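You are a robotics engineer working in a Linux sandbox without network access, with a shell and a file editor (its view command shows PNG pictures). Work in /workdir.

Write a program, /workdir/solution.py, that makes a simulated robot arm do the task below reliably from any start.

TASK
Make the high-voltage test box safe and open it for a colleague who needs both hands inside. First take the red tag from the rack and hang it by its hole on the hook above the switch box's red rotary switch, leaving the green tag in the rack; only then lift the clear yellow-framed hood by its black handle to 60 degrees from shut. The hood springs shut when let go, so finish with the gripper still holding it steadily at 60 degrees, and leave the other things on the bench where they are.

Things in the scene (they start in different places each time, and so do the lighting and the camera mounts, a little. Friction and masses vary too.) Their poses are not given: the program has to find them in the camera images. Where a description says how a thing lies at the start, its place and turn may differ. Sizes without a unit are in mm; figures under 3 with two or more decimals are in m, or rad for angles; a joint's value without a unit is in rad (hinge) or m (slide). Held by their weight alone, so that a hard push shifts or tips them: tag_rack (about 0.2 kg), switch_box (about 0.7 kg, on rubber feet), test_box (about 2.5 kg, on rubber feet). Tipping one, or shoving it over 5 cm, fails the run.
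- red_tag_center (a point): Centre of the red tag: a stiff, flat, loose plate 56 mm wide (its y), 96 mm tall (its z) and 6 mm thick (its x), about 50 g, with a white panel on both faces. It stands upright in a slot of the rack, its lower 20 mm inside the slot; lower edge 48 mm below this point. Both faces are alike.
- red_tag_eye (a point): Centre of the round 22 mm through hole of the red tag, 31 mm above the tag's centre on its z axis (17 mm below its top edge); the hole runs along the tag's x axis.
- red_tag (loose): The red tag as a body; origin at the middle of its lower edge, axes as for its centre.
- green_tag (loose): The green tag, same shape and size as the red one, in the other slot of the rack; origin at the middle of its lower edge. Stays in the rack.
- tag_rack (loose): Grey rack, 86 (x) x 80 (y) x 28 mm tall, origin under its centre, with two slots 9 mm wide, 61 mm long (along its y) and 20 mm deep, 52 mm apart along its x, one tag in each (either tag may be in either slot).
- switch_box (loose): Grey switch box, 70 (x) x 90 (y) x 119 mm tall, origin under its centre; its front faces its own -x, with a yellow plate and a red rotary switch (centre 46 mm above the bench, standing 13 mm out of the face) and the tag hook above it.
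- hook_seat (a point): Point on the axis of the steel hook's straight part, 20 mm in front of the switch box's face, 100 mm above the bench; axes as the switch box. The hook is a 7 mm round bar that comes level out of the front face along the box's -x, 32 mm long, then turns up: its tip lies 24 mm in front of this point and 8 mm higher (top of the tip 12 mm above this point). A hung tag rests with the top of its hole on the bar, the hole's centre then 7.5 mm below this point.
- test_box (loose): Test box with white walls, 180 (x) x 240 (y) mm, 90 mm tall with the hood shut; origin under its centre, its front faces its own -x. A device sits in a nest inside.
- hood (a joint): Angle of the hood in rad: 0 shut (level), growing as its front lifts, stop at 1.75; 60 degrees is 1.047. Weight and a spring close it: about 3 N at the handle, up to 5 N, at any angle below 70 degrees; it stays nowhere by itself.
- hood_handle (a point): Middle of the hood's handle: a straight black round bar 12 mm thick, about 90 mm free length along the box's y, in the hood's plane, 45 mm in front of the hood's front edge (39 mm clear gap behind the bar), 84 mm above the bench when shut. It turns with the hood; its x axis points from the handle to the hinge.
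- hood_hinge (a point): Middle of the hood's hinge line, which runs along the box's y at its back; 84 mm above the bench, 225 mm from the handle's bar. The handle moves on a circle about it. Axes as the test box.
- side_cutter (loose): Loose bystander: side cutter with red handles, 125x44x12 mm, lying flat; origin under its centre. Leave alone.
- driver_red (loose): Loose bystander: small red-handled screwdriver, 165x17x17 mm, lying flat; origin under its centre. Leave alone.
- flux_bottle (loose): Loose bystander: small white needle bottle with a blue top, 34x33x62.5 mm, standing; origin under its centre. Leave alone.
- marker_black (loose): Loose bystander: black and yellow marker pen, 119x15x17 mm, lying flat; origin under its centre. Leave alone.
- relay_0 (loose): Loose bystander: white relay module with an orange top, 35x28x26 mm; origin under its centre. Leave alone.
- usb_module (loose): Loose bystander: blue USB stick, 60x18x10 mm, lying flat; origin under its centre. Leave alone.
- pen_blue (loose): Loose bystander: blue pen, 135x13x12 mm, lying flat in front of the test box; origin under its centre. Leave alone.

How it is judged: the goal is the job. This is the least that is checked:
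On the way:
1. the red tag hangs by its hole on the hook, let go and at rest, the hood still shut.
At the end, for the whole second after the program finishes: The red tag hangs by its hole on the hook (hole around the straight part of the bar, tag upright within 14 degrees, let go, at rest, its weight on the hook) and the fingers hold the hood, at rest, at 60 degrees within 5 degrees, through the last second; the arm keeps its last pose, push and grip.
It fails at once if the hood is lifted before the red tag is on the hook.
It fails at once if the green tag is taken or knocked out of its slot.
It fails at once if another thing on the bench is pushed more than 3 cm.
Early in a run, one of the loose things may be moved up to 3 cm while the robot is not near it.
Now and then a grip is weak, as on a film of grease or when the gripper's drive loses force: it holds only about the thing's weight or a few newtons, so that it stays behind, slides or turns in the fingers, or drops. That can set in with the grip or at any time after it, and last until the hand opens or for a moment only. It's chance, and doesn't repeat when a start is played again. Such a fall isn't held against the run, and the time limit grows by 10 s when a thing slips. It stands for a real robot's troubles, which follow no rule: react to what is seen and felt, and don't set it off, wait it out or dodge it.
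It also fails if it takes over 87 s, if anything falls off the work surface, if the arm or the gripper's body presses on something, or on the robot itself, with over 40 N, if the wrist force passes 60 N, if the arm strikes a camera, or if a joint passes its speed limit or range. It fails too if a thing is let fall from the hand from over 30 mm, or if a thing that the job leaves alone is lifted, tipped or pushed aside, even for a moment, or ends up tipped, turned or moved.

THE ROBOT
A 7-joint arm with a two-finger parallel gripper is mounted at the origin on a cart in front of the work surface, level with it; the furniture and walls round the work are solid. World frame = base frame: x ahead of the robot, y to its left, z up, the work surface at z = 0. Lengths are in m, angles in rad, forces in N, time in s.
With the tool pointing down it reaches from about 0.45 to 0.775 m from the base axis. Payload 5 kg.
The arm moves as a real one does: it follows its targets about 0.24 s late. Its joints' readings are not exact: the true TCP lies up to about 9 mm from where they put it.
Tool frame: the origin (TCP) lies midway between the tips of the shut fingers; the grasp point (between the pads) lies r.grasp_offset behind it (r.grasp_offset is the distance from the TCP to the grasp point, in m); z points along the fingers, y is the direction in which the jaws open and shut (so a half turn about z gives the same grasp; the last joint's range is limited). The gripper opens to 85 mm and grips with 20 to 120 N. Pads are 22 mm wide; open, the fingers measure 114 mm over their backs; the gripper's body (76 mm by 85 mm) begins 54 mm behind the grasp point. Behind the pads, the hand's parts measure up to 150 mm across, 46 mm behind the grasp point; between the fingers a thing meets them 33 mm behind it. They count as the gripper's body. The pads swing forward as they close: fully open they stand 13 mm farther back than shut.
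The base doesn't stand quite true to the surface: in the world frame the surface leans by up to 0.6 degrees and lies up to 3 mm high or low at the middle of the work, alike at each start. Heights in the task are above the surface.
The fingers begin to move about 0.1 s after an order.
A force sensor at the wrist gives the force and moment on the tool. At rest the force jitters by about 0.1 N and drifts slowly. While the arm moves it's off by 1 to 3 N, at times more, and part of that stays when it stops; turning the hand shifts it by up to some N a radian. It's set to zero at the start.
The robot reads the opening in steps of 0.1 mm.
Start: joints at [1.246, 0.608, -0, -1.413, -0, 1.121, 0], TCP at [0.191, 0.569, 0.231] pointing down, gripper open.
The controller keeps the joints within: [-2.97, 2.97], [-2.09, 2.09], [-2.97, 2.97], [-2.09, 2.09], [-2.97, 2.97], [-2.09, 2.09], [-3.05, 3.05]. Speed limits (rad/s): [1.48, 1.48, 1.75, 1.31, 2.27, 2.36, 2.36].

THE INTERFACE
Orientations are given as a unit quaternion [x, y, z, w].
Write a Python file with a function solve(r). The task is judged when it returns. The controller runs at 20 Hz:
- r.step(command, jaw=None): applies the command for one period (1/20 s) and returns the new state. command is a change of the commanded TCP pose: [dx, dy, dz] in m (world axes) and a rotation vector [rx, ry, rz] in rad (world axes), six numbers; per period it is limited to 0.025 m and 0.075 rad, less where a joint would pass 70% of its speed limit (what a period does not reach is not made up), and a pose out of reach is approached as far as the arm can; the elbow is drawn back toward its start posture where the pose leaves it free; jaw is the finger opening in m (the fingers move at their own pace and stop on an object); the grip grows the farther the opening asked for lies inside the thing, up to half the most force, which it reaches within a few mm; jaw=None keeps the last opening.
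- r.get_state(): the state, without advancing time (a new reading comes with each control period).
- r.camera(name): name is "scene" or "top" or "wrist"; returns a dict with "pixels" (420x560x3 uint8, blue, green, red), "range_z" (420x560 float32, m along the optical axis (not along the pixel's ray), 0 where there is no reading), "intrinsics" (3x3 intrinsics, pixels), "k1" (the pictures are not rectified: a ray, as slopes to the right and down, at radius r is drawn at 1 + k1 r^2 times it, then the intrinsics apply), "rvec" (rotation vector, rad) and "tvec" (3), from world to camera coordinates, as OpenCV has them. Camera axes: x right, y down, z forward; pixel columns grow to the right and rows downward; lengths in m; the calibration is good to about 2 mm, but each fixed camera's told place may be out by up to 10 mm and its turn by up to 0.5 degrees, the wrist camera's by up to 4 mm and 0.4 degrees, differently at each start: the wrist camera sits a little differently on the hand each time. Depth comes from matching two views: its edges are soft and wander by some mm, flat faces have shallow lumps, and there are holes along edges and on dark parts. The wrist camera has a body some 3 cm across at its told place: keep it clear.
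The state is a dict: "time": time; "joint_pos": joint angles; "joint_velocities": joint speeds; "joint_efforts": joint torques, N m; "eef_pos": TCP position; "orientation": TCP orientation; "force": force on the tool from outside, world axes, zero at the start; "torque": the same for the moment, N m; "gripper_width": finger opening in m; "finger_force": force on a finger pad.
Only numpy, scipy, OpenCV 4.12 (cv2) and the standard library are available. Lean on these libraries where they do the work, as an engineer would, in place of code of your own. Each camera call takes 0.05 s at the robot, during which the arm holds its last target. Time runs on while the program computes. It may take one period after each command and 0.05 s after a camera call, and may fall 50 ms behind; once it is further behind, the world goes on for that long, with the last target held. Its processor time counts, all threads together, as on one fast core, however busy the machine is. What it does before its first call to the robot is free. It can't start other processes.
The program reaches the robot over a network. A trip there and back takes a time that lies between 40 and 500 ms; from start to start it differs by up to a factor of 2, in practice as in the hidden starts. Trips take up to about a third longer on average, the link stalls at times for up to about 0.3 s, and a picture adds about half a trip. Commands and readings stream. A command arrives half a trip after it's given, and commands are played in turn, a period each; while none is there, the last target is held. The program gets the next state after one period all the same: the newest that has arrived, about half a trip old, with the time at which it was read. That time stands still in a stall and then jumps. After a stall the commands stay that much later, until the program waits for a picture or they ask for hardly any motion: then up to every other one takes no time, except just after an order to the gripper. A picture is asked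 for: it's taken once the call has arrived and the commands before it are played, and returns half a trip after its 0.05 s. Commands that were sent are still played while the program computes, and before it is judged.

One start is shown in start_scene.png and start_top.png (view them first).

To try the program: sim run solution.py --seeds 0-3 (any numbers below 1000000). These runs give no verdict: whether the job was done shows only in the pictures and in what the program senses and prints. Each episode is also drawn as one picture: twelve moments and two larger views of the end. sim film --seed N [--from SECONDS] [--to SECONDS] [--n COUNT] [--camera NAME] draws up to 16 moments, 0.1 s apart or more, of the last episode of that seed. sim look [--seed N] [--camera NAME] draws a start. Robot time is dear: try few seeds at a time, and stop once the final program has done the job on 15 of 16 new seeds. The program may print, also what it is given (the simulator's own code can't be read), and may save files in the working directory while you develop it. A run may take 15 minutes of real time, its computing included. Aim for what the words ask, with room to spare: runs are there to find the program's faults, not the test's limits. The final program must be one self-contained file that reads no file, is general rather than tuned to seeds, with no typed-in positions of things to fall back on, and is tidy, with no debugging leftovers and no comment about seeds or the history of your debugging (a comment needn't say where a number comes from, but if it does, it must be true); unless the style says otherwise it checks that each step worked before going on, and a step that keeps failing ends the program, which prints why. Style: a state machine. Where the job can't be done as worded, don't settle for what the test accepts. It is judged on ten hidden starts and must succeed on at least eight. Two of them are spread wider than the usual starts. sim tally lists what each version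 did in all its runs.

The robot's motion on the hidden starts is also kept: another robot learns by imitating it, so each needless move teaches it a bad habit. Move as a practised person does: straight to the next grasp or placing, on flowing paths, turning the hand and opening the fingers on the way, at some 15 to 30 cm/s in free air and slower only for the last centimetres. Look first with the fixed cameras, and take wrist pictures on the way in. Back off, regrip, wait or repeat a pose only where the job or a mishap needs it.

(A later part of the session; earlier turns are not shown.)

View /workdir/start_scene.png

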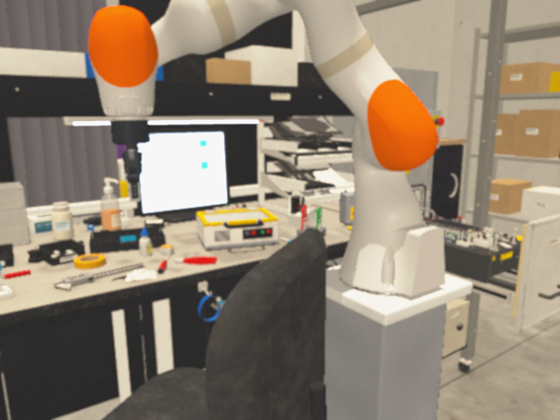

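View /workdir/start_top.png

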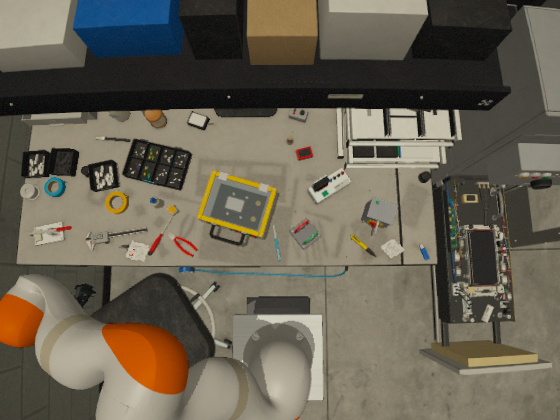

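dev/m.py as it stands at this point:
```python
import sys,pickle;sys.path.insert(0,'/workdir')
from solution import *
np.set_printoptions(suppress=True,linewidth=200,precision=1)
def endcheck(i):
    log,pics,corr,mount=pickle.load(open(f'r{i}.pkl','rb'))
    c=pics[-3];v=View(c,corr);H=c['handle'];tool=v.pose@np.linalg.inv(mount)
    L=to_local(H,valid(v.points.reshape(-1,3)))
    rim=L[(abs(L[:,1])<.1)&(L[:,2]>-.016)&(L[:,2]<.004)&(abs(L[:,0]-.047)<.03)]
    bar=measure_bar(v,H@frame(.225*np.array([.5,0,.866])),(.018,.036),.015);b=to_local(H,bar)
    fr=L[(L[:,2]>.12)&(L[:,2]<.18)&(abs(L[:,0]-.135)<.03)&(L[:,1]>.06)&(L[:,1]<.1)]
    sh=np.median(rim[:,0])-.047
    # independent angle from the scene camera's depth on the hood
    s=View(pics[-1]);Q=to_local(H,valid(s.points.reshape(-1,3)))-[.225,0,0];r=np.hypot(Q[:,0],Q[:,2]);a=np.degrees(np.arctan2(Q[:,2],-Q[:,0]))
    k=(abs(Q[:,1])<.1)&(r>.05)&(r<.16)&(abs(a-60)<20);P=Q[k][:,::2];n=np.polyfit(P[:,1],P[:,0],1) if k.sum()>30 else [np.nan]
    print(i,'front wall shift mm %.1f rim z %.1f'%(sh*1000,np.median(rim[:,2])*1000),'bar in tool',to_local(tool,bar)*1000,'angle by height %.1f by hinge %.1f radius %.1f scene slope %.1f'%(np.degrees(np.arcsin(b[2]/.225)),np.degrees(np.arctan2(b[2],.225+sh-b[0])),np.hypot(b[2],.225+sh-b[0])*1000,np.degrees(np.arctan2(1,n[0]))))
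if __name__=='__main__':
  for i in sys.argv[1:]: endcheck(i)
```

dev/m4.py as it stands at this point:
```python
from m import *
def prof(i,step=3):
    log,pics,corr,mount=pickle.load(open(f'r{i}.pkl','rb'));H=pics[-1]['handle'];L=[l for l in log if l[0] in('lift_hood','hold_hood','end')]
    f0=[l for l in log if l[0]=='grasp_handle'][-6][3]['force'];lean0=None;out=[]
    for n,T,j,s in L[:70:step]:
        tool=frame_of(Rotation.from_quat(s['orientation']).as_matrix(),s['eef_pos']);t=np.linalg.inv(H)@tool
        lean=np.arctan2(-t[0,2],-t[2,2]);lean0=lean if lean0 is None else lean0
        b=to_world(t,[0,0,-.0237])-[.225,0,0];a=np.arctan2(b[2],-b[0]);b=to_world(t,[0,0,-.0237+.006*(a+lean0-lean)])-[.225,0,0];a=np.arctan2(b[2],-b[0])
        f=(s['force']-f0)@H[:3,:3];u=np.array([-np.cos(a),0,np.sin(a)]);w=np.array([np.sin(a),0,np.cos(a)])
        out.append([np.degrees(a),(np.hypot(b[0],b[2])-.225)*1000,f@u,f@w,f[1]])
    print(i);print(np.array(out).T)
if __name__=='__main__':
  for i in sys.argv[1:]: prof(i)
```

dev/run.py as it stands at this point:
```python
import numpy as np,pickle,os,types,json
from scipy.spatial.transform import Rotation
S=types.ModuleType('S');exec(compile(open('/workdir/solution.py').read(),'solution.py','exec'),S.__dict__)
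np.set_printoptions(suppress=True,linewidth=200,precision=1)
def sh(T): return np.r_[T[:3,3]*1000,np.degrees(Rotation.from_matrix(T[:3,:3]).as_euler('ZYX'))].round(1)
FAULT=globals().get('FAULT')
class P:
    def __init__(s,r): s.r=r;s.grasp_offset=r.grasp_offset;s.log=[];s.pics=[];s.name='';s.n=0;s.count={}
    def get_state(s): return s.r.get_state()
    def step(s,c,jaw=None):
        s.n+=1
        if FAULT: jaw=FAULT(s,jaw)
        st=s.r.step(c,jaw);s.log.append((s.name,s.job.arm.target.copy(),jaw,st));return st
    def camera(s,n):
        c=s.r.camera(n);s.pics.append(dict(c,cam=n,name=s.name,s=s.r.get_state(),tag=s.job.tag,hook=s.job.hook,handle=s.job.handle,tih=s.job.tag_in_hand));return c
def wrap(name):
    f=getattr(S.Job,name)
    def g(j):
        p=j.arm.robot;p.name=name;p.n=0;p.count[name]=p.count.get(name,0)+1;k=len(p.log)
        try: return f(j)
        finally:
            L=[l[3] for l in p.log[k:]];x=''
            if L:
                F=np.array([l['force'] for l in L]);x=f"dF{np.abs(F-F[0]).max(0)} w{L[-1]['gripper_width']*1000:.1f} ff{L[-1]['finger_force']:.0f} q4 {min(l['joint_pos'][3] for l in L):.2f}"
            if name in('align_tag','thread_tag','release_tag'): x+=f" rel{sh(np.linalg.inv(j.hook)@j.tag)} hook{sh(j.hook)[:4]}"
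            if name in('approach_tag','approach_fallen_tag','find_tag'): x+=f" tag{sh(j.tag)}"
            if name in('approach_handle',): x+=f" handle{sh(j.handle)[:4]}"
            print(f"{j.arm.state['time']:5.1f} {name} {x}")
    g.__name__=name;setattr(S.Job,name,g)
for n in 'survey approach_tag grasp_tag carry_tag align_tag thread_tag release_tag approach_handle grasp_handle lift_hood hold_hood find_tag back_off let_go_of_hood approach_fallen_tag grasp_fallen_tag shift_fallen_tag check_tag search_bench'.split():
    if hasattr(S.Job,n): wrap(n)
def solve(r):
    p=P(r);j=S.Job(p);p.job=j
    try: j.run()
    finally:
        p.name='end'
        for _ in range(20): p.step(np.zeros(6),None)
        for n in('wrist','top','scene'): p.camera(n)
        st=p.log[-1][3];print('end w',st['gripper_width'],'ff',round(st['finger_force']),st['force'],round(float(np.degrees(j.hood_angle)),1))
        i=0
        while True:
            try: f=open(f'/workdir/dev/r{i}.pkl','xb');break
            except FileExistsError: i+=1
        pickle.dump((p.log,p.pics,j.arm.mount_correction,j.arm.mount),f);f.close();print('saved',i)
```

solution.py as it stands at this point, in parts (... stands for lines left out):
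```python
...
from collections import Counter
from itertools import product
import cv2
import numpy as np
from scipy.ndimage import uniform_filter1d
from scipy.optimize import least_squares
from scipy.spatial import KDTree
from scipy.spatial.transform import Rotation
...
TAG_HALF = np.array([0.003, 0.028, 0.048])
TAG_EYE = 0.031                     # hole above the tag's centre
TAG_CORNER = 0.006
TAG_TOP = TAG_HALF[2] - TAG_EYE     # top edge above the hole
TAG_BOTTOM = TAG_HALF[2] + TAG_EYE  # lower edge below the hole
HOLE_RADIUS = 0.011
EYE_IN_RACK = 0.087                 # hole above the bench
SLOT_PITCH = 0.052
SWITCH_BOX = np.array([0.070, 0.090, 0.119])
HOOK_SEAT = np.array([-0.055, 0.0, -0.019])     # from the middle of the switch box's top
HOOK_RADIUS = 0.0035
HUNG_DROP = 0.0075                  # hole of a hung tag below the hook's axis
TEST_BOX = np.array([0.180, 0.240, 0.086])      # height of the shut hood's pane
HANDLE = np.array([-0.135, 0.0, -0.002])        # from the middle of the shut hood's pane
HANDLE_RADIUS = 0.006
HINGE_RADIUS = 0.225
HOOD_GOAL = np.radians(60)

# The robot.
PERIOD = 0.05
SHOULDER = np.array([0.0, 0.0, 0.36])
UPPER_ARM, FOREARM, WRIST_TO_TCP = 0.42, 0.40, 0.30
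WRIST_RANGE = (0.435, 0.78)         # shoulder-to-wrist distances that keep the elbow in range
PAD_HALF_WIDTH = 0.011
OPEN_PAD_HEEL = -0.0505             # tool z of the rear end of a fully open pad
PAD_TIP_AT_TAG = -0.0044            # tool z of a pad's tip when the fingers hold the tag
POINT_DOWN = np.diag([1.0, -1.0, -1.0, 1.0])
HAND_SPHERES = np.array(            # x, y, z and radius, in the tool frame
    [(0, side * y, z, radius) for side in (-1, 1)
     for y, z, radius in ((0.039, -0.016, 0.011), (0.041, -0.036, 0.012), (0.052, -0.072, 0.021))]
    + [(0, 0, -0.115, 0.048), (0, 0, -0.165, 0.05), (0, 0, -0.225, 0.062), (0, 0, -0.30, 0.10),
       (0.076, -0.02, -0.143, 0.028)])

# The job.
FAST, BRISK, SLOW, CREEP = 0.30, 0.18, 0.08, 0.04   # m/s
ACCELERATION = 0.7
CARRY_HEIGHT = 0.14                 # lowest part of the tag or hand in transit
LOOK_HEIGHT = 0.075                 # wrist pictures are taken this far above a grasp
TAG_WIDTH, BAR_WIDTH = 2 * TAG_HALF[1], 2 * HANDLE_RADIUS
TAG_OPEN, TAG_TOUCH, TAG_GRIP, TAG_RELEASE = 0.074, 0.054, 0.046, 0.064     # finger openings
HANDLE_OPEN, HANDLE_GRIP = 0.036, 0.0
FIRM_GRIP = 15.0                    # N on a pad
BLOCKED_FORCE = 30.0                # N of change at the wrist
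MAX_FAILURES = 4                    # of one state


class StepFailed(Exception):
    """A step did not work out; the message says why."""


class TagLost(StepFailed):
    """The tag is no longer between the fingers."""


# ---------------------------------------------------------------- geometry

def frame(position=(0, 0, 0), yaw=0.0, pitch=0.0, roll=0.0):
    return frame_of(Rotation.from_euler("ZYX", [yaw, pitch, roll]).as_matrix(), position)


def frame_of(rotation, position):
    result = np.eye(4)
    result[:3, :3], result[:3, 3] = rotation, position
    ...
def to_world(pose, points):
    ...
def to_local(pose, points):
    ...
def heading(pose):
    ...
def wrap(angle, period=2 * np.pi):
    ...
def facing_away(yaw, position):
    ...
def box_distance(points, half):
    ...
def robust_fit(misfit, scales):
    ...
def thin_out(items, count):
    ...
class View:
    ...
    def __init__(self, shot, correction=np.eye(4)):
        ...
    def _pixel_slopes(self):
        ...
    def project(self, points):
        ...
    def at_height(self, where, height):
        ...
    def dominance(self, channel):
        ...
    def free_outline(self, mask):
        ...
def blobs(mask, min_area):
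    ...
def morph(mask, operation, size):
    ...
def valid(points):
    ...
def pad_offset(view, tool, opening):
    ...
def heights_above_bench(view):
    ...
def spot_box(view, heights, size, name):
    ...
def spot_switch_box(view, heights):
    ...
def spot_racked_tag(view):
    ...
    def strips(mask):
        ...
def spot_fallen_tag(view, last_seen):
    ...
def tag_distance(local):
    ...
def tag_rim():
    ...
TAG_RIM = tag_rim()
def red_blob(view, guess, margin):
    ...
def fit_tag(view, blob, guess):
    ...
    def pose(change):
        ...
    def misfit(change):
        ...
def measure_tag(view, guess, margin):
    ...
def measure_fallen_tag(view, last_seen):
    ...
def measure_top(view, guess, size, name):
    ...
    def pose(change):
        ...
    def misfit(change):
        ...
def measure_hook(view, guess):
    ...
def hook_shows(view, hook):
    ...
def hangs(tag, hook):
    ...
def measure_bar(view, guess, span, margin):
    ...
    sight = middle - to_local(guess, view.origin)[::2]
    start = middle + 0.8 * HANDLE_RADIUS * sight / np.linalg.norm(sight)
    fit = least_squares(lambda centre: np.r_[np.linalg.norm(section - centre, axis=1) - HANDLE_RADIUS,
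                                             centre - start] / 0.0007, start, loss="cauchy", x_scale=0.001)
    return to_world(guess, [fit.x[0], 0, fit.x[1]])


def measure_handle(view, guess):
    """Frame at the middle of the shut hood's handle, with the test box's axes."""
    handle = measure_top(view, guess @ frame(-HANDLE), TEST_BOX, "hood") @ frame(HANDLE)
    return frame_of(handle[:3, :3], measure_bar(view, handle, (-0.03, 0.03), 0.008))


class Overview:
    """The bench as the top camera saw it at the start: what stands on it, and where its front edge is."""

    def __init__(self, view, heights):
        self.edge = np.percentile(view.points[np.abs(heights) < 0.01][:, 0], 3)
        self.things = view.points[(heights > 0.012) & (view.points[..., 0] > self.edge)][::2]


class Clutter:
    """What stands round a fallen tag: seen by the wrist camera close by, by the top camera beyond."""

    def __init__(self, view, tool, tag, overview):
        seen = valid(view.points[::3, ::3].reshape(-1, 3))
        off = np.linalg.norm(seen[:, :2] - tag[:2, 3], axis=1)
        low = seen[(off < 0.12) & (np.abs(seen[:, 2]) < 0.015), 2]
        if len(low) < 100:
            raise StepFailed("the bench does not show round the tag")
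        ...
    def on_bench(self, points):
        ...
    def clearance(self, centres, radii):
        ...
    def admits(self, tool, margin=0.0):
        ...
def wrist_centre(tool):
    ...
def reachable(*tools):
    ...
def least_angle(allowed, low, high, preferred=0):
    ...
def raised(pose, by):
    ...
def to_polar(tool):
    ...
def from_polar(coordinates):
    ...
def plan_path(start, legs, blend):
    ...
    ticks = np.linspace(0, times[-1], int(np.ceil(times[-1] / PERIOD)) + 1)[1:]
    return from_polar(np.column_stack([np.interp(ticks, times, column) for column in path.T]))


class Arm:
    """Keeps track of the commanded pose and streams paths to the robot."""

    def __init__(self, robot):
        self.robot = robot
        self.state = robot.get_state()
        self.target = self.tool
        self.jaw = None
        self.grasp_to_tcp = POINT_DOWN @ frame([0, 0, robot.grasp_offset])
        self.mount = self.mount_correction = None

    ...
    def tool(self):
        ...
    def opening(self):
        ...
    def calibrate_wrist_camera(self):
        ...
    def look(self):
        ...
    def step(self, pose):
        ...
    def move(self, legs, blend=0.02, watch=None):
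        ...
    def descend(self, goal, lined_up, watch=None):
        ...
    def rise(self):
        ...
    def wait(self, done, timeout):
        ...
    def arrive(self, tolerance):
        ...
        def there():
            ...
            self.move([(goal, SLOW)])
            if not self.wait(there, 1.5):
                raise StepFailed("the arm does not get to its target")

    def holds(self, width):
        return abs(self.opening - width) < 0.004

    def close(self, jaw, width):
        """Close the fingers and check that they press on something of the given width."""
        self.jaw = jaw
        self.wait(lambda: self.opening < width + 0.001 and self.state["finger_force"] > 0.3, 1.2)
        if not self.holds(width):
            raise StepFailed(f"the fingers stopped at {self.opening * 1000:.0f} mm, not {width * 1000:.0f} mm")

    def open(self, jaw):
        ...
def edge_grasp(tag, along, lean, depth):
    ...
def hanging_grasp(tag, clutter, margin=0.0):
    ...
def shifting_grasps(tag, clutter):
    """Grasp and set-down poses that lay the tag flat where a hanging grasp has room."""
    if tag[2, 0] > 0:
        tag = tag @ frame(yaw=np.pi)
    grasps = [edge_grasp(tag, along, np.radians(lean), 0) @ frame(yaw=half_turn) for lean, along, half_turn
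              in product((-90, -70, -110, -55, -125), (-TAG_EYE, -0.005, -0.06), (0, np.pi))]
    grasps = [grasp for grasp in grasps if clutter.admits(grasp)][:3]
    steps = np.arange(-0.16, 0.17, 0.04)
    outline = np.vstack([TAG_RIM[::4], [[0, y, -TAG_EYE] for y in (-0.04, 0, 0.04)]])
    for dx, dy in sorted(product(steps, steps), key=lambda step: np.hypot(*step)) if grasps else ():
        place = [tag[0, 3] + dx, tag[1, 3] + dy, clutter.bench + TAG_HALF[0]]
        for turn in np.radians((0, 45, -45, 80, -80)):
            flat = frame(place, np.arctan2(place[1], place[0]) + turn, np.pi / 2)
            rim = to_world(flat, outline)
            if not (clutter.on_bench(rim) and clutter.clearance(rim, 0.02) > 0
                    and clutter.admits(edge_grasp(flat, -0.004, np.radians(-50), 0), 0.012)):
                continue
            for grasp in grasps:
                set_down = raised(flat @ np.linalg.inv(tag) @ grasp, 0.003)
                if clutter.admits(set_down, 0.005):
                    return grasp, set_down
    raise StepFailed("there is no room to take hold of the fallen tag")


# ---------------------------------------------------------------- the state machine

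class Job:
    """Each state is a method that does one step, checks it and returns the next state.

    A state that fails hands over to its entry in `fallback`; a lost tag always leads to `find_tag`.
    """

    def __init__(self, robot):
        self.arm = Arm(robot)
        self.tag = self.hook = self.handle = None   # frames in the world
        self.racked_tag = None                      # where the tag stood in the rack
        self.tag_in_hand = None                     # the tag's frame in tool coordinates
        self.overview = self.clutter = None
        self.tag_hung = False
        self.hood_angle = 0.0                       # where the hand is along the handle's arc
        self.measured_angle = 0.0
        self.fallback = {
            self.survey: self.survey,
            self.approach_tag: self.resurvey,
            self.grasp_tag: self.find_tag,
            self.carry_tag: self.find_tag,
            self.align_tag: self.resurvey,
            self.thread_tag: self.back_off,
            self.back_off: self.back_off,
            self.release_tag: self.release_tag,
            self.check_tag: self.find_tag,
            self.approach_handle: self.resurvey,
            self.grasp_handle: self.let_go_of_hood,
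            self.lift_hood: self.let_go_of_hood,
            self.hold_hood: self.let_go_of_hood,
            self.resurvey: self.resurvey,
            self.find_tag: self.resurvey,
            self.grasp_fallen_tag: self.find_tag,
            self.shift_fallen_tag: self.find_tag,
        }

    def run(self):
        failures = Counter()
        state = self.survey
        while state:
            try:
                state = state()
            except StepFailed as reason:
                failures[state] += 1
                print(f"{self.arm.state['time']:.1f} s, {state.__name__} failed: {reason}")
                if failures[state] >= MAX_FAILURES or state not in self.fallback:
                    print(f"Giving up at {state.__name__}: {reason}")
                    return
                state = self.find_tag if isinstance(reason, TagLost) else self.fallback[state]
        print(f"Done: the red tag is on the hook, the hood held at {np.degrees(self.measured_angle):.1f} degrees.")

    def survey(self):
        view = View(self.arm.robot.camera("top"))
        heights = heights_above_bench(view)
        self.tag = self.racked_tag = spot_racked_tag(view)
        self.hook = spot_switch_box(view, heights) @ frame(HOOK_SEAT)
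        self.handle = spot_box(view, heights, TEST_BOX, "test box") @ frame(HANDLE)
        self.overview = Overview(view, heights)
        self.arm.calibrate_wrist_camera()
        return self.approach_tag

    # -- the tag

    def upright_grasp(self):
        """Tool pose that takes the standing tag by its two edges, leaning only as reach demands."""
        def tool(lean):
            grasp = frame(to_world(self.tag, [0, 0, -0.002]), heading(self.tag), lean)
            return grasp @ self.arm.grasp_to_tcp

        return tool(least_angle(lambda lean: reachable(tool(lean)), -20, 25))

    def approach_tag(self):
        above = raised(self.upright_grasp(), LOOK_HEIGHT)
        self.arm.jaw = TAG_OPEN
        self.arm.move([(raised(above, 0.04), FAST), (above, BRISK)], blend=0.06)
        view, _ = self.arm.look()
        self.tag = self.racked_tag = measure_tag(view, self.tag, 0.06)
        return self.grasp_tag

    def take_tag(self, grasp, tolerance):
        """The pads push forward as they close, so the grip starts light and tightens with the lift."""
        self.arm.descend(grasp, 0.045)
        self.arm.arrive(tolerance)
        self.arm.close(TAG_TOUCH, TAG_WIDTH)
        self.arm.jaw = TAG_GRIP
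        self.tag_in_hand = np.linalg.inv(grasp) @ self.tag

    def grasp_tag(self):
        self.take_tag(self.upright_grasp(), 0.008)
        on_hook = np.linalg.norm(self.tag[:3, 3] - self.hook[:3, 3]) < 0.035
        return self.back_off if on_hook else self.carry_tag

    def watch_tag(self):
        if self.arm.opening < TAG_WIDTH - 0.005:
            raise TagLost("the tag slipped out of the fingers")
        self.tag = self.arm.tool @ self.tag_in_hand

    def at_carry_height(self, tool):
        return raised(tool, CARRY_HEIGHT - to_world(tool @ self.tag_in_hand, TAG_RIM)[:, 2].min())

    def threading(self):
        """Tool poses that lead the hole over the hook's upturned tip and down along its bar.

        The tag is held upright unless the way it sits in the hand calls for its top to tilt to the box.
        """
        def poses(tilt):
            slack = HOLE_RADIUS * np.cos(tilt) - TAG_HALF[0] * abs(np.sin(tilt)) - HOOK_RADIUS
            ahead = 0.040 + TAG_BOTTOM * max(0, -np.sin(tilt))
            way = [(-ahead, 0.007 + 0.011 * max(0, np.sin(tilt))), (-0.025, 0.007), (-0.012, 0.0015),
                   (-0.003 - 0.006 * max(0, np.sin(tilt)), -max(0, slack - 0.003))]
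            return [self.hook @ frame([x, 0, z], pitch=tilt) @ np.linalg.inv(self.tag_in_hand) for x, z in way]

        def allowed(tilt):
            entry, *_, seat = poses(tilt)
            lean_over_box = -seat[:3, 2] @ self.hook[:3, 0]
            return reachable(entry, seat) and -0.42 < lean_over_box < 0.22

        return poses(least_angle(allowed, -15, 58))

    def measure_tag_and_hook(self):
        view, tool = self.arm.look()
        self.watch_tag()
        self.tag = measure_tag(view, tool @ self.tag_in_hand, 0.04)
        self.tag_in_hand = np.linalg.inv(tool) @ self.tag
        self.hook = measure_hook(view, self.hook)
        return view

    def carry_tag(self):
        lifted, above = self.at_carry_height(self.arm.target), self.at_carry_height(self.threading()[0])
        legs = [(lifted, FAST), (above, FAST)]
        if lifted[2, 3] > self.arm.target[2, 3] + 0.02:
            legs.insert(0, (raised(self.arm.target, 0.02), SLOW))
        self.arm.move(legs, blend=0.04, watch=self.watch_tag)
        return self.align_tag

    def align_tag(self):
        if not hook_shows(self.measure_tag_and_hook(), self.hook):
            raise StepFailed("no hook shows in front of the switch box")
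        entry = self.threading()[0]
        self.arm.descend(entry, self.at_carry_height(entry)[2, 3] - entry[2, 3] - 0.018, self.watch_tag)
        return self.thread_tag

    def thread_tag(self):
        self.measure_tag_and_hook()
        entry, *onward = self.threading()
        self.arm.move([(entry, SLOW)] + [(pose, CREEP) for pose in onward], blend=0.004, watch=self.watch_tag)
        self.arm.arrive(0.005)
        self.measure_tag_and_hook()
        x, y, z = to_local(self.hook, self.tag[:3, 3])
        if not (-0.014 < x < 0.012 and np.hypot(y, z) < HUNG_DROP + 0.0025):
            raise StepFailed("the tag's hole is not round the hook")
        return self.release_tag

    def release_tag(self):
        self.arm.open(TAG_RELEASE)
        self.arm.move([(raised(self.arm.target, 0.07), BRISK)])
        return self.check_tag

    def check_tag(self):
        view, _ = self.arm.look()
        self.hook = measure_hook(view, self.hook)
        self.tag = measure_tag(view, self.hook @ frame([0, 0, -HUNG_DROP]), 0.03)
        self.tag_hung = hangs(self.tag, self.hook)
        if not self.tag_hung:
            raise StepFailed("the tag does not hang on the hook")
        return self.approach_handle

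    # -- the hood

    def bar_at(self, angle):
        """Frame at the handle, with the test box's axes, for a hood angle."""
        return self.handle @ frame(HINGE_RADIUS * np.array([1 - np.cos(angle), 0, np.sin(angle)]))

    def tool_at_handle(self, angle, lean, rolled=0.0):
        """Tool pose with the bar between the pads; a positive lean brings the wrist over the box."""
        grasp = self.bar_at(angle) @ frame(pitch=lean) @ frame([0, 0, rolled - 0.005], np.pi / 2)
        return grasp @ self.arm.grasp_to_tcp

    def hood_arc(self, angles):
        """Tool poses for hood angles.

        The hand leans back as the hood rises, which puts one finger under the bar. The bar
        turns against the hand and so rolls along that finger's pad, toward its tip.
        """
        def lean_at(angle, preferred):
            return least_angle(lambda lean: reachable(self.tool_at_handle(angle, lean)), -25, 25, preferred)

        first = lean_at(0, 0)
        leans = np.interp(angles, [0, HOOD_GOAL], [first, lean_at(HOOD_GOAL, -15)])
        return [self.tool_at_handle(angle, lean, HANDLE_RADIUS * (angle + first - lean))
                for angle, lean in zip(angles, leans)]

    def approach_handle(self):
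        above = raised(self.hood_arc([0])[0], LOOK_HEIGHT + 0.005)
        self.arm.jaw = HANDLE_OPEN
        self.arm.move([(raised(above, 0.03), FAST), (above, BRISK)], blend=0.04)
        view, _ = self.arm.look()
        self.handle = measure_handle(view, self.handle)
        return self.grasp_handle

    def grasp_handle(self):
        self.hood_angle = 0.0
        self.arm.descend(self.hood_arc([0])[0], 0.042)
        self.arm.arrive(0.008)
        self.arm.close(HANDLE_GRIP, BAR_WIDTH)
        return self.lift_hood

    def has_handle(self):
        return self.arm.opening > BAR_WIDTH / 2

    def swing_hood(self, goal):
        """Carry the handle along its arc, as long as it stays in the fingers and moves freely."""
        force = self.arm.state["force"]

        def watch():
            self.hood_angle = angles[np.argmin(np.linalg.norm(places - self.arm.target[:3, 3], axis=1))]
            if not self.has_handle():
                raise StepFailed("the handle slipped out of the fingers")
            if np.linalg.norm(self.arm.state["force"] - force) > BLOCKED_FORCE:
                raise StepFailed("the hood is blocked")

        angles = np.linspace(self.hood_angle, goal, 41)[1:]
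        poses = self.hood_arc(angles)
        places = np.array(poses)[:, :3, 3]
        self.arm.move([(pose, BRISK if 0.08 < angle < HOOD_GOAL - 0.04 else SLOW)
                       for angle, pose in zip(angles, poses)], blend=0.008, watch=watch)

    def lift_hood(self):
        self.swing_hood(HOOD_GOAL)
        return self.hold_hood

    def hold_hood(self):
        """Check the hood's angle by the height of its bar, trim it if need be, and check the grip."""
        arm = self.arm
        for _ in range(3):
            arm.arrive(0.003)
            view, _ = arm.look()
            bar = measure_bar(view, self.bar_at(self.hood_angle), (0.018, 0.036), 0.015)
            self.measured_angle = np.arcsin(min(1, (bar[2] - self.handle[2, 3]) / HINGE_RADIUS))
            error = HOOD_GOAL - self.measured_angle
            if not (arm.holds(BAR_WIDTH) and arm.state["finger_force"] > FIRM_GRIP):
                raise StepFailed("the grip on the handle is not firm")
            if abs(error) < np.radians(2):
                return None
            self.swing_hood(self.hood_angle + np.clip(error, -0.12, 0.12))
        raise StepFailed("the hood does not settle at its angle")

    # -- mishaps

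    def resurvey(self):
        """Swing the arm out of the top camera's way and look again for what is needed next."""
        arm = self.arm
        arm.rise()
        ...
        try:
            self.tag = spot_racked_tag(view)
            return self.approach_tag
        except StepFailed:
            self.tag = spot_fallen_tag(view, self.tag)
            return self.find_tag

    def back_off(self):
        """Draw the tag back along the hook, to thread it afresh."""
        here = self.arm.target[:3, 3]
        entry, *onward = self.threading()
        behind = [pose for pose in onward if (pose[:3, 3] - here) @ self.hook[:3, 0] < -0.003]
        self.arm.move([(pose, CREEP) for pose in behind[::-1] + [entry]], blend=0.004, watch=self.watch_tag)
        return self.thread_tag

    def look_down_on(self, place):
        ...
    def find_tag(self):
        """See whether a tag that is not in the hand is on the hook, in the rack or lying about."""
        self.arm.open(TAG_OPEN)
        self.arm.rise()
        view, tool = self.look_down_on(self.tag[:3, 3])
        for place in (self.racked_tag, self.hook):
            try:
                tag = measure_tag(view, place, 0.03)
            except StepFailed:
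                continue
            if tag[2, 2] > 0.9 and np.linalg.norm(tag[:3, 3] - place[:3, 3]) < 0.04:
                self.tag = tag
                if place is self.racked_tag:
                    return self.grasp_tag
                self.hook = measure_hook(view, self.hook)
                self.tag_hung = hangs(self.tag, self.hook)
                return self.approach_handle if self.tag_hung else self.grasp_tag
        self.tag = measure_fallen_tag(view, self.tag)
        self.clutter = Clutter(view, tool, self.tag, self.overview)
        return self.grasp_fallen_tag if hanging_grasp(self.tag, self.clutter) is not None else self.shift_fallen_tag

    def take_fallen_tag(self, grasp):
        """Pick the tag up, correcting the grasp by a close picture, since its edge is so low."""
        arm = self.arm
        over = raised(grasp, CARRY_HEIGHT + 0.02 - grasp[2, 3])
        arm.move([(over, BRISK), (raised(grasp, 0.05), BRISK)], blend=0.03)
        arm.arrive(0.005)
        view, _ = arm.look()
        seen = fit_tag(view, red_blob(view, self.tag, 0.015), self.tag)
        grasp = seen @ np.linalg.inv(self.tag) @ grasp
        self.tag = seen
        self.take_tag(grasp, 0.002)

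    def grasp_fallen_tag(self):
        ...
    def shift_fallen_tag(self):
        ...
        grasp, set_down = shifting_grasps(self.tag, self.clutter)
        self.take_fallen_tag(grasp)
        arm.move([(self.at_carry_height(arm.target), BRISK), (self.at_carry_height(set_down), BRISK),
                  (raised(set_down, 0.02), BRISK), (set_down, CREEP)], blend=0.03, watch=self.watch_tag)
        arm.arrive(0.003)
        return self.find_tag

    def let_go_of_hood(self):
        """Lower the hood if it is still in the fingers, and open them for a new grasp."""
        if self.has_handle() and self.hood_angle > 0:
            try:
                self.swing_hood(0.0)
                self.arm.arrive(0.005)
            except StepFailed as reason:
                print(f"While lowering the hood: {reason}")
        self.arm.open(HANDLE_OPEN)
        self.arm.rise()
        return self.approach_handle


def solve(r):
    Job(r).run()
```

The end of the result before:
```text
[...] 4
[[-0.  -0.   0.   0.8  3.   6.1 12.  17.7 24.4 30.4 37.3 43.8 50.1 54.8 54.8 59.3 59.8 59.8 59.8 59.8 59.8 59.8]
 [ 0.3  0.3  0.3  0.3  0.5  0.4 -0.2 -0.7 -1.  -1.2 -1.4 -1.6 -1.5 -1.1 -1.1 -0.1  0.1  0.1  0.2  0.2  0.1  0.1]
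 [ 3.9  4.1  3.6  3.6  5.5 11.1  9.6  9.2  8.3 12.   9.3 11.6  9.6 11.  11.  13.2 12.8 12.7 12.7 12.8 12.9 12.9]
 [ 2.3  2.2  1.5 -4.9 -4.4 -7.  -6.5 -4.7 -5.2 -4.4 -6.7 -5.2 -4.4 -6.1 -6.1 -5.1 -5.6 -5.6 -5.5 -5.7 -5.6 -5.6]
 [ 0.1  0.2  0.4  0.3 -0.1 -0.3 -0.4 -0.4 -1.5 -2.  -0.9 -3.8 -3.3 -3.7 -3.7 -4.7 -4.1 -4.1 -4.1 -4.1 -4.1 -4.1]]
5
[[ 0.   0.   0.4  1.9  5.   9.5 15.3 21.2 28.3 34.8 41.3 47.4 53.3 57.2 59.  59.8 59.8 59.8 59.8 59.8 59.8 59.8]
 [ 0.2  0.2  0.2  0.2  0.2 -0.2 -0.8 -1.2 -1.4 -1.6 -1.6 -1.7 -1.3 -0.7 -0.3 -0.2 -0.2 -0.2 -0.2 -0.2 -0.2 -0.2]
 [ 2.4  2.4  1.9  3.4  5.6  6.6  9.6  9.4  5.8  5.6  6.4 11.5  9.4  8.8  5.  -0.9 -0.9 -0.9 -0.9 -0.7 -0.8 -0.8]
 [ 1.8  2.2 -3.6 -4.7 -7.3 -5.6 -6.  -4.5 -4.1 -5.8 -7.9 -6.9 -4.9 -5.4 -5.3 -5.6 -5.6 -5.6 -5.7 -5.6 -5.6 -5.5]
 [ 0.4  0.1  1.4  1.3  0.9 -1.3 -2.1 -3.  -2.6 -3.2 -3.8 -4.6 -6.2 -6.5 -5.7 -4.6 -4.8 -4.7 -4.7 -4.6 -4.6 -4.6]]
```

```bash
cd /workdir; python3 - <<'E'
s=open('solution.py').read()
def rep(a,b):
    global s
    assert s.count(a)==1,(s.count(a),a)
    s=s.replace(a,b)
def between(a,b,new):
    global s
    i=s.index(a);j=s.index(b,i);s=s[:i]+new+s[j:]
rep("HANDLE_RADIUS = 0.006\n","HANDLE_RADIUS = 0.006\nHANDLE_ARM = 0.054                  # each of the handle's two arms from its middle\n")
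rep("TAG_OPEN, TAG_TOUCH, TAG_GRIP, TAG_RELEASE = 0.074, 0.054, 0.046, 0.064     #","TAG_OPEN, TAG_GRIP, TAG_RELEASE = 0.074, 0.046, 0.064   #")
rep("MAX_FAILURES = 4 ","MAX_FAILURES = 5 ")
rep('''    """The tag is no longer between the fingers."""
''','''    """The tag is no longer between the fingers."""


class WeakGrip(StepFailed):
    """The thing is between the fingers, but they hardly press on it."""
''')
between("def measure_handle","class Overview",'''def measure_handle(view, guess):
    """Frame at the middle of the shut hood's handle, with the test box's axes.

    The hood's front edge gives the direction; the handle itself, with its two arms, gives the place.
    """
    handle = measure_top(view, guess @ frame(-HANDLE), TEST_BOX, "hood") @ frame(HANDLE)
    x, y, _ = to_local(handle, valid(view.points[np.abs(view.points[..., 2] - handle[2, 3] - 0.004) < 0.006])).T
    shifts = np.arange(-0.1, 0.1, 0.001)[:, None]
    on_arms = np.sum(np.abs(np.abs(y[(x > 0.014) & (x < 0.03)] - shifts) - HANDLE_ARM) < HANDLE_RADIUS, axis=1)
    on_bar = np.sum(np.abs(y[np.abs(x) < 0.008] - shifts) < HANDLE_ARM + HANDLE_RADIUS, axis=1)
    best = np.argmax(on_arms + on_bar)
    if on_arms[best] < 60:
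        raise StepFailed("the handle's arms do not show")
    handle = handle @ frame([0, shifts[best, 0], 0])
    return frame_of(handle[:3, :3], measure_bar(view, handle, (-0.03, 0.03), 0.008))


''')
between("    def close(","    def open(",'''    @property
    def firm(self):
        return self.state["finger_force"] > FIRM_GRIP

    def close(self, jaw, width):
        """Close the fingers and check that they press on something of the given width."""
        self.jaw = jaw
        self.wait(lambda: self.firm, 1.0)
        if not self.holds(width):
            raise StepFailed(f"the fingers stopped at {self.opening * 1000:.0f} mm, not {width * 1000:.0f} mm")
        if not self.firm:
            raise WeakGrip("the fingers close without force")

''')
between("    def take_tag(","    def watch_tag",'''    def close_on_tag(self):
        self.tag_in_hand = np.linalg.inv(self.arm.target) @ self.tag
        self.arm.close(TAG_GRIP, TAG_WIDTH)

    def grasp_tag(self):
        self.arm.descend(self.upright_grasp(), 0.045)
        self.arm.arrive(0.008)
        self.close_on_tag()
        return self.carry_tag if self.tag_in_rack() else self.back_off

    def tag_in_rack(self):
        return np.linalg.norm(self.tag[:3, 3] - self.racked_tag[:3, 3]) < 0.008

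''')
rep('''        self.tag = self.arm.tool @ self.tag_in_hand

''','''        self.tag = self.arm.tool @ self.tag_in_hand
        if self.tag_in_rack() and not self.arm.firm:
            raise WeakGrip("the grip on the tag went weak")

''')
rep("        self.take_tag(grasp, 0.002)\n","""        arm.descend(grasp, 0.02)
        arm.arrive(0.002)
        self.close_on_tag()
""")
rep("""                if place is self.racked_tag:
                    return self.grasp_tag""","""                if place is self.racked_tag:
                    self.racked_tag = tag
                    return self.grasp_tag""")
rep("    def back_off(self):",'''    def regrip_tag(self):
        """Let the tag settle back in its slot and take hold of it again."""
        arm = self.arm
        self.tag = self.racked_tag
        arm.jaw = TAG_OPEN
        arm.move([(self.upright_grasp(), SLOW)])
        arm.open(TAG_OPEN)
        view, _ = arm.look()
        self.tag = self.racked_tag = measure_tag(view, self.tag, 0.02)
        arm.move([(self.upright_grasp(), SLOW)])
        arm.arrive(0.004)
        self.close_on_tag()
        return self.carry_tag

    def back_off(self):''')
between("    def bar_at(","    def approach_handle",'''    def bar_at(self, angle):
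        """Frame, with the test box's axes, to which the hand takes the bar for a hood angle.

        It lies a little outside the true arc, since the lagging arm cuts inside its path.
        """
        radius = HINGE_RADIUS + np.interp(angle, [0, 0.25], [0.0007, 0.0025])
        return self.handle @ frame([HINGE_RADIUS - radius * np.cos(angle), 0, radius * np.sin(angle)])

    def tool_at_handle(self, angle, lean, rolled=0.0):
        """Tool pose with the bar between the pads; a positive lean brings the wrist over the box."""
        grasp = self.bar_at(angle) @ frame(pitch=lean) @ frame([0, 0, rolled - 0.005], np.pi / 2)
        return grasp @ self.arm.grasp_to_tcp

    def hood_arc(self, angles):
        """Tool poses for hood angles.

        The hand leans back as the hood rises, which puts one finger under the bar. The bar
        turns against the hand and so rolls along that finger's pad, toward its tip.
        """
        def lean_at(angle, preferred):
            return least_angle(lambda lean: reachable(self.tool_at_handle(angle, lean)), -25, 25, preferred)

        first = lean_at(0, 0)
        leans = np.interp(angles, [0, HOOD_GOAL], [first, lean_at(HOOD_GOAL, -15)])
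        return [self.tool_at_handle(angle, lean, self.bar_slide + HANDLE_RADIUS * (angle + first - lean))
                for angle, lean in zip(angles, leans)]

''')
rep("""        self.measured_angle = 0.0
""","""        self.bar_slide = 0.0                        # how far the bar has slipped toward the finger tips
        self.measured_angle = 0.0
""")
rep("""    def approach_handle(self):
""","""    def approach_handle(self):
        self.hood_angle = self.bar_slide = 0.0
""")
rep("""    def grasp_handle(self):
        self.hood_angle = 0.0
""","""    def grasp_handle(self):
""")
between("    def swing_hood","    # -- mishaps",'''    def swing_hood(self, goal, needs_firm_grip):
        """Carry the handle along its arc, as long as it stays in the fingers and moves freely."""
        arm = self.arm
        force = arm.state["force"]
        angles = np.linspace(self.hood_angle, goal, 41)[1:]
        poses = self.hood_arc(angles)
        places = np.array(poses)[:, :3, 3]

        def watch():
            self.hood_angle = angles[np.argmin(np.linalg.norm(places - arm.target[:3, 3], axis=1))]
            if not self.has_handle():
                raise StepFailed("the handle slipped out of the fingers")
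            if np.linalg.norm(arm.state["force"] - force) > BLOCKED_FORCE:
                raise StepFailed("the hood is blocked")
            if needs_firm_grip and not arm.firm:
                raise WeakGrip("the grip on the handle went weak")

        arm.move([(pose, ARC_SPEED if 0.08 < angle < HOOD_GOAL - 0.04 else SLOW)
                  for angle, pose in zip(angles, poses)], blend=0.008, watch=watch)

    def lift_hood(self):
        self.swing_hood(HOOD_GOAL, needs_firm_grip=True)
        return self.hold_hood

    def hold_hood(self):
        """See where the bar is: its height gives the hood's angle, its place on the pads any slip."""
        arm = self.arm
        arm.arrive(0.003)
        view, tool = arm.look()
        if not (arm.holds(BAR_WIDTH) and arm.firm):
            raise StepFailed("the hand has no firm hold of the handle")
        meant = self.bar_at(self.hood_angle)
        bar = measure_bar(view, meant, (0.018, 0.036), 0.02)
        self.measured_angle = np.arcsin(min(1, (bar[2] - self.handle[2, 3]) / HINGE_RADIUS))
        slide = to_local(tool, bar)[2] - to_local(arm.target, meant[:3, 3])[2]
        if abs(self.bar_slide + slide) > 0.010:
            raise StepFailed("the handle has slipped too far along the pads")
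        if abs(slide) < 0.004 and abs(self.measured_angle - HOOD_GOAL) < np.radians(2.5):
            return None
        if abs(slide) < 0.001 and np.isclose(self.hood_angle, HOOD_GOAL):
            raise StepFailed("the hood is not at the angle the hand took it to")
        self.bar_slide += slide
        return self.lift_hood

''')
rep("ACCELERATION = 0.7\n","ARC_SPEED = 0.15\nACCELERATION = 0.7\n")
between("    def let_go_of_hood","def solve",'''    def let_go_of_hood(self):
        """Lower the hood if it is still in the fingers, and open them for a new grasp.

        The lowering pauses while the finger tips are still clear of a handle that has dropped.
        """
        try:
            for angle in (0.16, 0.0):
                if self.has_handle() and self.hood_angle > angle:
                    self.swing_hood(angle, needs_firm_grip=False)
                    self.arm.arrive(0.005)
        except StepFailed as reason:
            print(f"While lowering the hood: {reason}")
        self.arm.open(HANDLE_OPEN)
        self.arm.rise()
        return self.approach_handle


''')
between("    A state that fails hands","    def __init__(self, robot):\n        self.arm",'''    A state that fails hands over to the one that `after_failure` names.
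    """

''')
between("        self.fallback = {","    def survey(",'''
    def run(self):
        failures = Counter()
        state = self.survey
        while state:
            try:
                if self.arm.state["time"] > TIME_LIMIT:
                    print(f"Giving up at {state.__name__}: out of time")
                    return
                state = state()
            except StepFailed as reason:
                failures[state] += 1
                print(f"{self.arm.state['time']:.1f} s, {state.__name__} failed: {reason}")
                if failures[state] >= MAX_FAILURES:
                    print(f"Giving up: {state.__name__} failed {MAX_FAILURES} times")
                    return
                state = self.after_failure(state, reason)
        print(f"Done: the red tag is on the hook, the hood held at {np.degrees(self.measured_angle):.1f} degrees.")

    def after_failure(self, state, reason):
        if isinstance(reason, TagLost):
            return self.find_tag
        if isinstance(reason, WeakGrip) and state == self.lift_hood:
            return self.hold_hood
        if isinstance(reason, WeakGrip) and self.tag_in_rack():
            return self.regrip_tag
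        if state in (self.survey, self.release_tag, self.let_go_of_hood):
            return state
        if state in (self.thread_tag, self.back_off):
            return self.back_off
        if state in (self.grasp_handle, self.lift_hood, self.hold_hood):
            return self.let_go_of_hood
        if state in (self.grasp_tag, self.regrip_tag, self.check_tag, self.grasp_fallen_tag, self.shift_fallen_tag):
            return self.find_tag
        return self.resurvey

''')
rep("""            try:
                if self.arm.state["time"] > TIME_LIMIT:
                    print(f"Giving up at {state.__name__}: out of time")
                    return
""","""            if self.arm.state["time"] > TIME_LIMIT:
                print(f"Giving up at {state.__name__}: out of time")
                return
            try:
""")
rep("MAX_FAILURES = 5 ","TIME_LIMIT = 97.0                   # s, with the allowance for a slip\nMAX_FAILURES = 5 ")
open('solution.py','w').write(s)
E
cd dev; sed -i 's/check_tag search_bench/check_tag resurvey regrip_tag/; s/in(.align_tag.,.thread_tag.,.release_tag.)/in("thread_tag","check_tag")/' run.py
cat > t3.py <<'E'
from m import *
for i in range(6):
    log,pics,corr,mount=pickle.load(open(f'r{i}.pkl','rb'));c=[p for p in pics if p['name']=='approach_handle'][0];v=View(c,corr)
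    h=measure_handle(v,c['handle']);print(i,to_local(pics[-1]['handle'],h[:3,3])*1000,to_local(c['handle'],h[:3,3])*1000)
E
python3 t3.py; cd ..;  sim run dev/run.py --seeds 6-9 | grep -v drawn; cd dev; python3 m.py 6 7 8 9; sed -i 's/-.0237+.006/-.0237+.006/' m4.py; python3 m4.py 6 7 8 9
```

```text
0 [0. 1. 0.] [-3.7 -2.2 -1.4]
1 [-0.  2.  0.] [ 15.2 -19.5   0. ]
2 [0. 1. 0.] [ 7.4 -2.7 -1.4]
3 [ -0.4 -41.   -0.4] [ 5.5  2.1 -1.2]
4 [-0.   1.   0.2] [13.3 21.4 -0.5]
5 [-0.  1. -0.] [12.  -4.3 -0.4]
seed 6: ran (22.27 s, 0.29 s of it while the program computed)
  peaks (forces smoothed over 0.04 s; joint_speed as a share of its limit): {'wrist_N': 23.69, 'joint_speed': 0.34}
  printed:
      0.0 survey 
      4.5 approach_tag dF[4.2 6.6 2.4] w74.0 ff0 q4 -1.85 tag[ 431.2 -189.1   84.1  -14.5    0.1   -0. ]
      6.0 grasp_tag dF[ 2.   1.7 21.8] w55.0 ff58 q4 -1.92
      7.4 carry_tag dF[ 3.3  1.8 23.2] w54.9 ff63 q4 -1.92
      8.8 align_tag dF[1.4 0.8 1.4] w54.9 ff63 q4 -1.79
     10.6 thread_tag dF[0.8 0.9 1.5] w54.9 ff63 q4 -1.80 rel[-6.1 -0.4 -3.8  0.6  0.3  0.1] hook[ 466.2 -291.4   98.2  -42. ]
     11.5 release_tag dF[0.6 0.6 1.1] w64.0 ff0 q4 -1.69
     11.8 check_tag  rel[-4.4  0.1 -8.  -0.2 -0.2  1.3] hook[ 465.8 -291.9   97.9  -41.8]
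     14.6 approach_handle dF[3.1 8.5 2.4] w36.0 ff0 q4 -1.87 handle[466.5  76.4  82.1  -4.1]
     16.1 grasp_handle dF[1.8 1.3 1.8] w10.2 ff58 q4 -1.92
     18.1 lift_hood dF[16.6  6.4 11.7] w10.1 ff58 q4 -1.94
     19.0 hold_hood dF[6.1 0.9 6.7] w10.0 ff58 q4 -1.78
    Done: the red tag is on the hook, the hood held at 61.4 degrees.
    end w 0.009951 ff 58 [-9.  -7.8  4.2] 60.0
    saved 6
seed 7: ran (21.52 s, 0.12 s of it while the program computed)
  peaks (forces smoothed over 0.04 s; joint_speed as a share of its limit): {'wrist_N': 24.04, 'joint_speed': 0.44}
  printed:
      0.0 survey 
      4.4 approach_tag dF[3.2 6.1 1.6] w74.0 ff0 q4 -1.76 tag[ 461.1 -227.    84.3  -12.8    0.4   -0.2]
      5.7 grasp_tag dF[ 1.2  1.3 28.3] w55.0 ff58 q4 -1.79
      7.4 carry_tag dF[ 3.1  1.9 21.6] w54.8 ff63 q4 -1.79
      8.5 align_tag dF[1.5 1.3 1.7] w54.8 ff63 q4 -1.43
     10.2 thread_tag dF[0.7 1.4 0.8] w54.8 ff63 q4 -1.44 rel[-5.7 -0.6 -3.7  0.1 -0.6  0.6] hook[ 532.5 -388.    98.3  -40.4]
     11.1 release_tag dF[1.  0.9 1. ] w64.0 ff0 q4 -1.30
     11.3 check_tag  rel[-4.3 -0.5 -8.3  0.   0.3  0.7] hook[ 532.  -388.2   98.3  -40.3]
     14.4 approach_handle dF[4.1 5.1 3. ] w36.0 ff0 q4 -1.91 handle[446.1  44.9  81.8  13.5]
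     16.0 grasp_handle dF[11.4  3.3  3.4] w10.2 ff58 q4 -2.00
     17.9 lift_hood dF[15.5  9.3  9. ] w10.0 ff59 q4 -2.01
     18.6 hold_hood dF[3.6 1.  7.3] w10.0 ff59 q4 -1.81
    Done: the red tag is on the hook, the hood held at 61.1 degrees.
    end w 0.009951 ff 58 [-10.   -7.7   6.1] 60.0
    saved 7
seed 8: ran (23.14 s, 0.11 s of it while the program computed)
  peaks (forces smoothed over 0.04 s; joint_speed as a share of its limit): {'wrist_N': 23.5, 'joint_speed': 0.34}
  printed:
      0.0 survey 
      4.8 approach_tag dF[4.3 7.  1.7] w74.0 ff0 q4 -1.86 tag[ 418.1 -220.7   84.8  -12.4   -0.2   -0.3]
      6.2 grasp_tag dF[ 1.9  1.2 30.8] w55.0 ff58 q4 -1.91
      7.8 carry_tag dF[ 3.2  2.3 21.7] w54.8 ff63 q4 -1.91
      9.0 align_tag dF[2.2 2.4 1.9] w54.8 ff63 q4 -1.74
     11.0 thread_tag dF[0.6 0.5 1.9] w54.8 ff63 q4 -1.75 rel[-5.2 -0.2 -4.  -0.1 -0.  -0.1] hook[ 425.7 -375.7   97.7  -36.3]
     12.1 release_tag dF[0.7 0.4 1.4] w64.0 ff0 q4 -1.63
     12.5 check_tag  rel[-4.3 -0.2 -8.1  0.6 -0.6 -0.7] hook[ 425.6 -375.9   97.9  -36.5]
     15.6 approach_handle dF[ 4.  10.4  3.1] w36.0 ff0 q4 -1.95 handle[444.6  43.3  82.6  20.9]
     17.1 grasp_handle dF[1.1 1.9 1.3] w10.2 ff58 q4 -1.99
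     19.1 lift_hood dF[17.9  2.7  8.9] w10.0 ff58 q4 -2.01
     20.0 hold_hood dF[2.9 3.7 4. ] w10.0 ff58 q4 -1.85
    Done: the red tag is on the hook, the hood held at 61.1 degrees.
    end w 0.009951 ff 59 [-10.    2.9   7.8] 60.0
    saved 8
seed 9: ran (22.73 s, 0.27 s of it while the program computed)
  peaks (forces smoothed over 0.04 s; joint_speed as a share of its limit): {'wrist_N': 20.12, 'joint_speed': 0.34}
  printed:
      0.0 survey 
      4.6 approach_tag dF[3.8 3.9 3.4] w74.0 ff0 q4 -1.84 tag[ 429.5 -215.2   84.7   -6.     1.2   -0.8]
      6.2 grasp_tag dF[ 1.2  2.7 17.7] w54.9 ff60 q4 -1.89
      7.8 carry_tag dF[ 2.4  2.6 20.3] w54.8 ff63 q4 -1.89
      9.3 align_tag dF[1.4 1.7 1. ] w54.8 ff63 q4 -1.80
     11.3 thread_tag dF[0.9 0.7 1.3] w54.8 ff63 q4 -1.82 rel[-5.1 -0.3 -3.7  0.7  0.4  0.3] hook[ 427.9 -329.5   98.3  -16.2]
     12.2 release_tag dF[0.5 1.2 1.6] w64.0 ff0 q4 -1.71
     12.6 check_tag  rel[-3.5 -2.5 -8.1  1.  -1.2  2.6] hook[ 427.9 -330.1   98.3  -16.1]
     15.1 approach_handle dF[4.9 3.3 1.7] w36.0 ff0 q4 -1.90 handle[452.5  31.1  82.2   8.7]
     16.7 grasp_handle dF[16.7  2.5  2.9] w10.2 ff58 q4 -1.97
     18.7 lift_hood dF[15.6  9.2  8.8] w10.0 ff58 q4 -1.99
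     19.5 hold_hood dF[5.5 1.4 7.6] w10.0 ff58 q4 -1.81
    Done: the red tag is on the hook, the hood held at 61.2 degrees.
    end w 0.009951 ff 58 [-4.7 -8.4 -0. ] 60.0
    saved 9
4 run
6 front wall shift mm 0.2 rim z -9.5 bar in tool [  0.7   0.2 -16.6] angle by height 61.4 by hinge 59.9 radius 228.3 scene slope 121.1
7 front wall shift mm 0.8 rim z -9.2 bar in tool [  0.4   0.2 -16.4] angle by height 61.3 by hinge 59.7 radius 228.6 scene slope 120.2
8 front wall shift mm 1.5 rim z -8.5 bar in tool [ -0.6   0.1 -16.1] angle by height 61.2 by hinge 59.6 radius 228.6 scene slope 122.5
9 front wall shift mm 1.2 rim z -9.1 bar in tool [  0.6   0.4 -16.3] angle by height 61.2 by hinge 59.7 radius 228.5 scene slope 118.6
6
[[ 0.   0.   0.6  2.5  5.8 10.4 15.2 20.8 24.6 27.8 32.3 37.3 42.7 47.8 53.2 57.  58.8 59.8 59.8 59.9 59.9 59.9 59.9 59.8]
 [ 0.7  0.7  0.7  0.9  1.1  1.2  1.2  1.4  1.7  1.8  1.8  1.7  1.6  1.4  1.6  1.9  2.3  2.5  2.5  2.5  2.5  2.5  2.5  2.5]
 [ 0.2  0.  -1.3 -1.5 -2.5 -3.1  0.6  1.3 -5.  -2.5  5.   9.9 17.5 12.1 13.2 10.4  6.2  7.5  7.4  7.5  7.5  7.6  7.5  7.6]
 [ 1.6  1.4 -3.1 -4.9 -6.8 -3.9 -4.2 -4.6 -4.7 -3.9 -5.6 -5.1 -5.1 -5.  -4.1 -3.8 -5.1 -4.3 -4.3 -4.3 -4.2 -4.3 -4.3 -4.2]
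 [ 0.1  0.2  0.5 -0.8 -0.7 -0.5 -3.5 -3.8 -4.7 -3.  -4.2 -5.6 -7.3 -9.1 -9.2 -8.5 -8.4 -8.7 -8.7 -8.7 -8.6 -8.7 -8.7 -8.7]]
7
[[ 0.1  0.   0.6  2.7  6.1 10.4 15.9 20.6 26.2 31.8 36.9 42.7 48.1 53.2 56.8 58.8 59.8 59.8 59.8 59.8 59.8 59.8 59.8]
 [ 0.5  0.5  0.5  0.8  0.9  1.   1.2  1.4  1.6  1.7  1.7  1.6  1.5  1.6  1.9  2.4  2.6  2.6  2.6  2.6  2.6  2.7  2.6]
 [-1.5 -1.5 -2.7 -3.  -4.  -2.6 -1.6 -1.4  4.9  7.  11.9 10.6 14.1 12.2 12.8 14.2 10.8 10.7 10.8 10.8 11.  11.1 11.2]
 [ 2.   2.1 -4.  -4.3 -4.3 -5.6 -5.5 -5.9 -3.9 -5.7 -7.  -4.7 -5.3 -4.7 -5.9 -4.9 -6.1 -6.3 -6.3 -6.2 -6.3 -6.2 -6.3]
 [ 1.1  1.2  0.1 -0.4  0.2 -0.3 -0.3 -0.4 -2.2 -2.4 -2.2 -4.4 -4.9 -5.8 -5.2 -6.  -6.1 -6.2 -6.1 -6.3 -6.1 -6.1 -6.1]]
8
[[ 0.   0.   0.4  1.9  4.9  8.5 12.2 16.7 22.1 27.4 32.7 38.1 43.5 49.  53.9 57.4 59.  59.8 59.8 59.8 59.8 59.8 59.8 59.9]
 [ 0.5  0.5  0.6  0.7  1.   1.1  1.3  1.4  1.5  1.7  1.7  1.7  1.6  1.4  1.6  2.   2.3  2.6  2.6  2.6  2.6  2.6  2.6  2.6]
 [-1.7 -1.7 -2.6 -2.1 -3.5 -5.4 -6.9 -3.3  0.2  6.1  6.1 10.6 11.5 11.8  8.9 12.5 10.  12.2 12.1 12.2 12.3 12.5 12.6 12.6]
 [ 1.6  1.7 -3.6 -4.  -5.8 -6.1 -4.6 -5.6 -5.  -5.3 -6.4 -5.2 -5.2 -6.7 -5.3 -4.6 -6.6 -5.6 -5.7 -5.6 -5.7 -5.7 -5.6 -5.6]
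 [ 0.4  0.3 -1.2 -0.9  0.6 -0.3  1.   0.4  3.1  3.3  3.9  4.   4.8  6.3  7.1  8.3  7.9  8.2  8.2  8.2  8.1  8.3  8.2  8.3]]
9
[[ 0.   0.   0.3  1.7  4.5  8.8 13.8 18.8 24.4 29.5 34.8 40.2 45.7 51.1 55.5 58.2 59.4 59.8 59.8 59.8 59.8 59.8 59.8]
 [ 0.3  0.3  0.4  0.5  0.8  0.8  1.   1.1  1.3  1.4  1.5  1.5  1.4  1.4  1.7  2.1  2.4  2.4  2.4  2.4  2.4  2.4  2.4]
 [-2.8 -2.9 -3.9 -3.9 -4.7 -5.5 -6.8 -1.6 -2.1  5.8  8.1 12.1 12.8 12.1 20.3  6.7  7.   2.8  2.7  2.9  3.   3.1  3.2]
 [ 0.7  0.9 -4.2 -4.2 -7.  -6.8 -6.2 -5.6 -5.3 -6.2 -4.9 -5.2 -6.7 -4.7 -4.7 -6.  -5.6 -5.4 -5.3 -5.3 -5.3 -5.4 -5.3]
 [-0.3 -0.4 -1.2 -1.  -1.8 -2.4 -2.6 -2.7 -2.8 -4.6 -5.8 -5.2 -5.7 -7.5 -6.6 -8.4 -9.1 -9.  -9.  -8.9 -8.9 -8.9 -8.8]]
```

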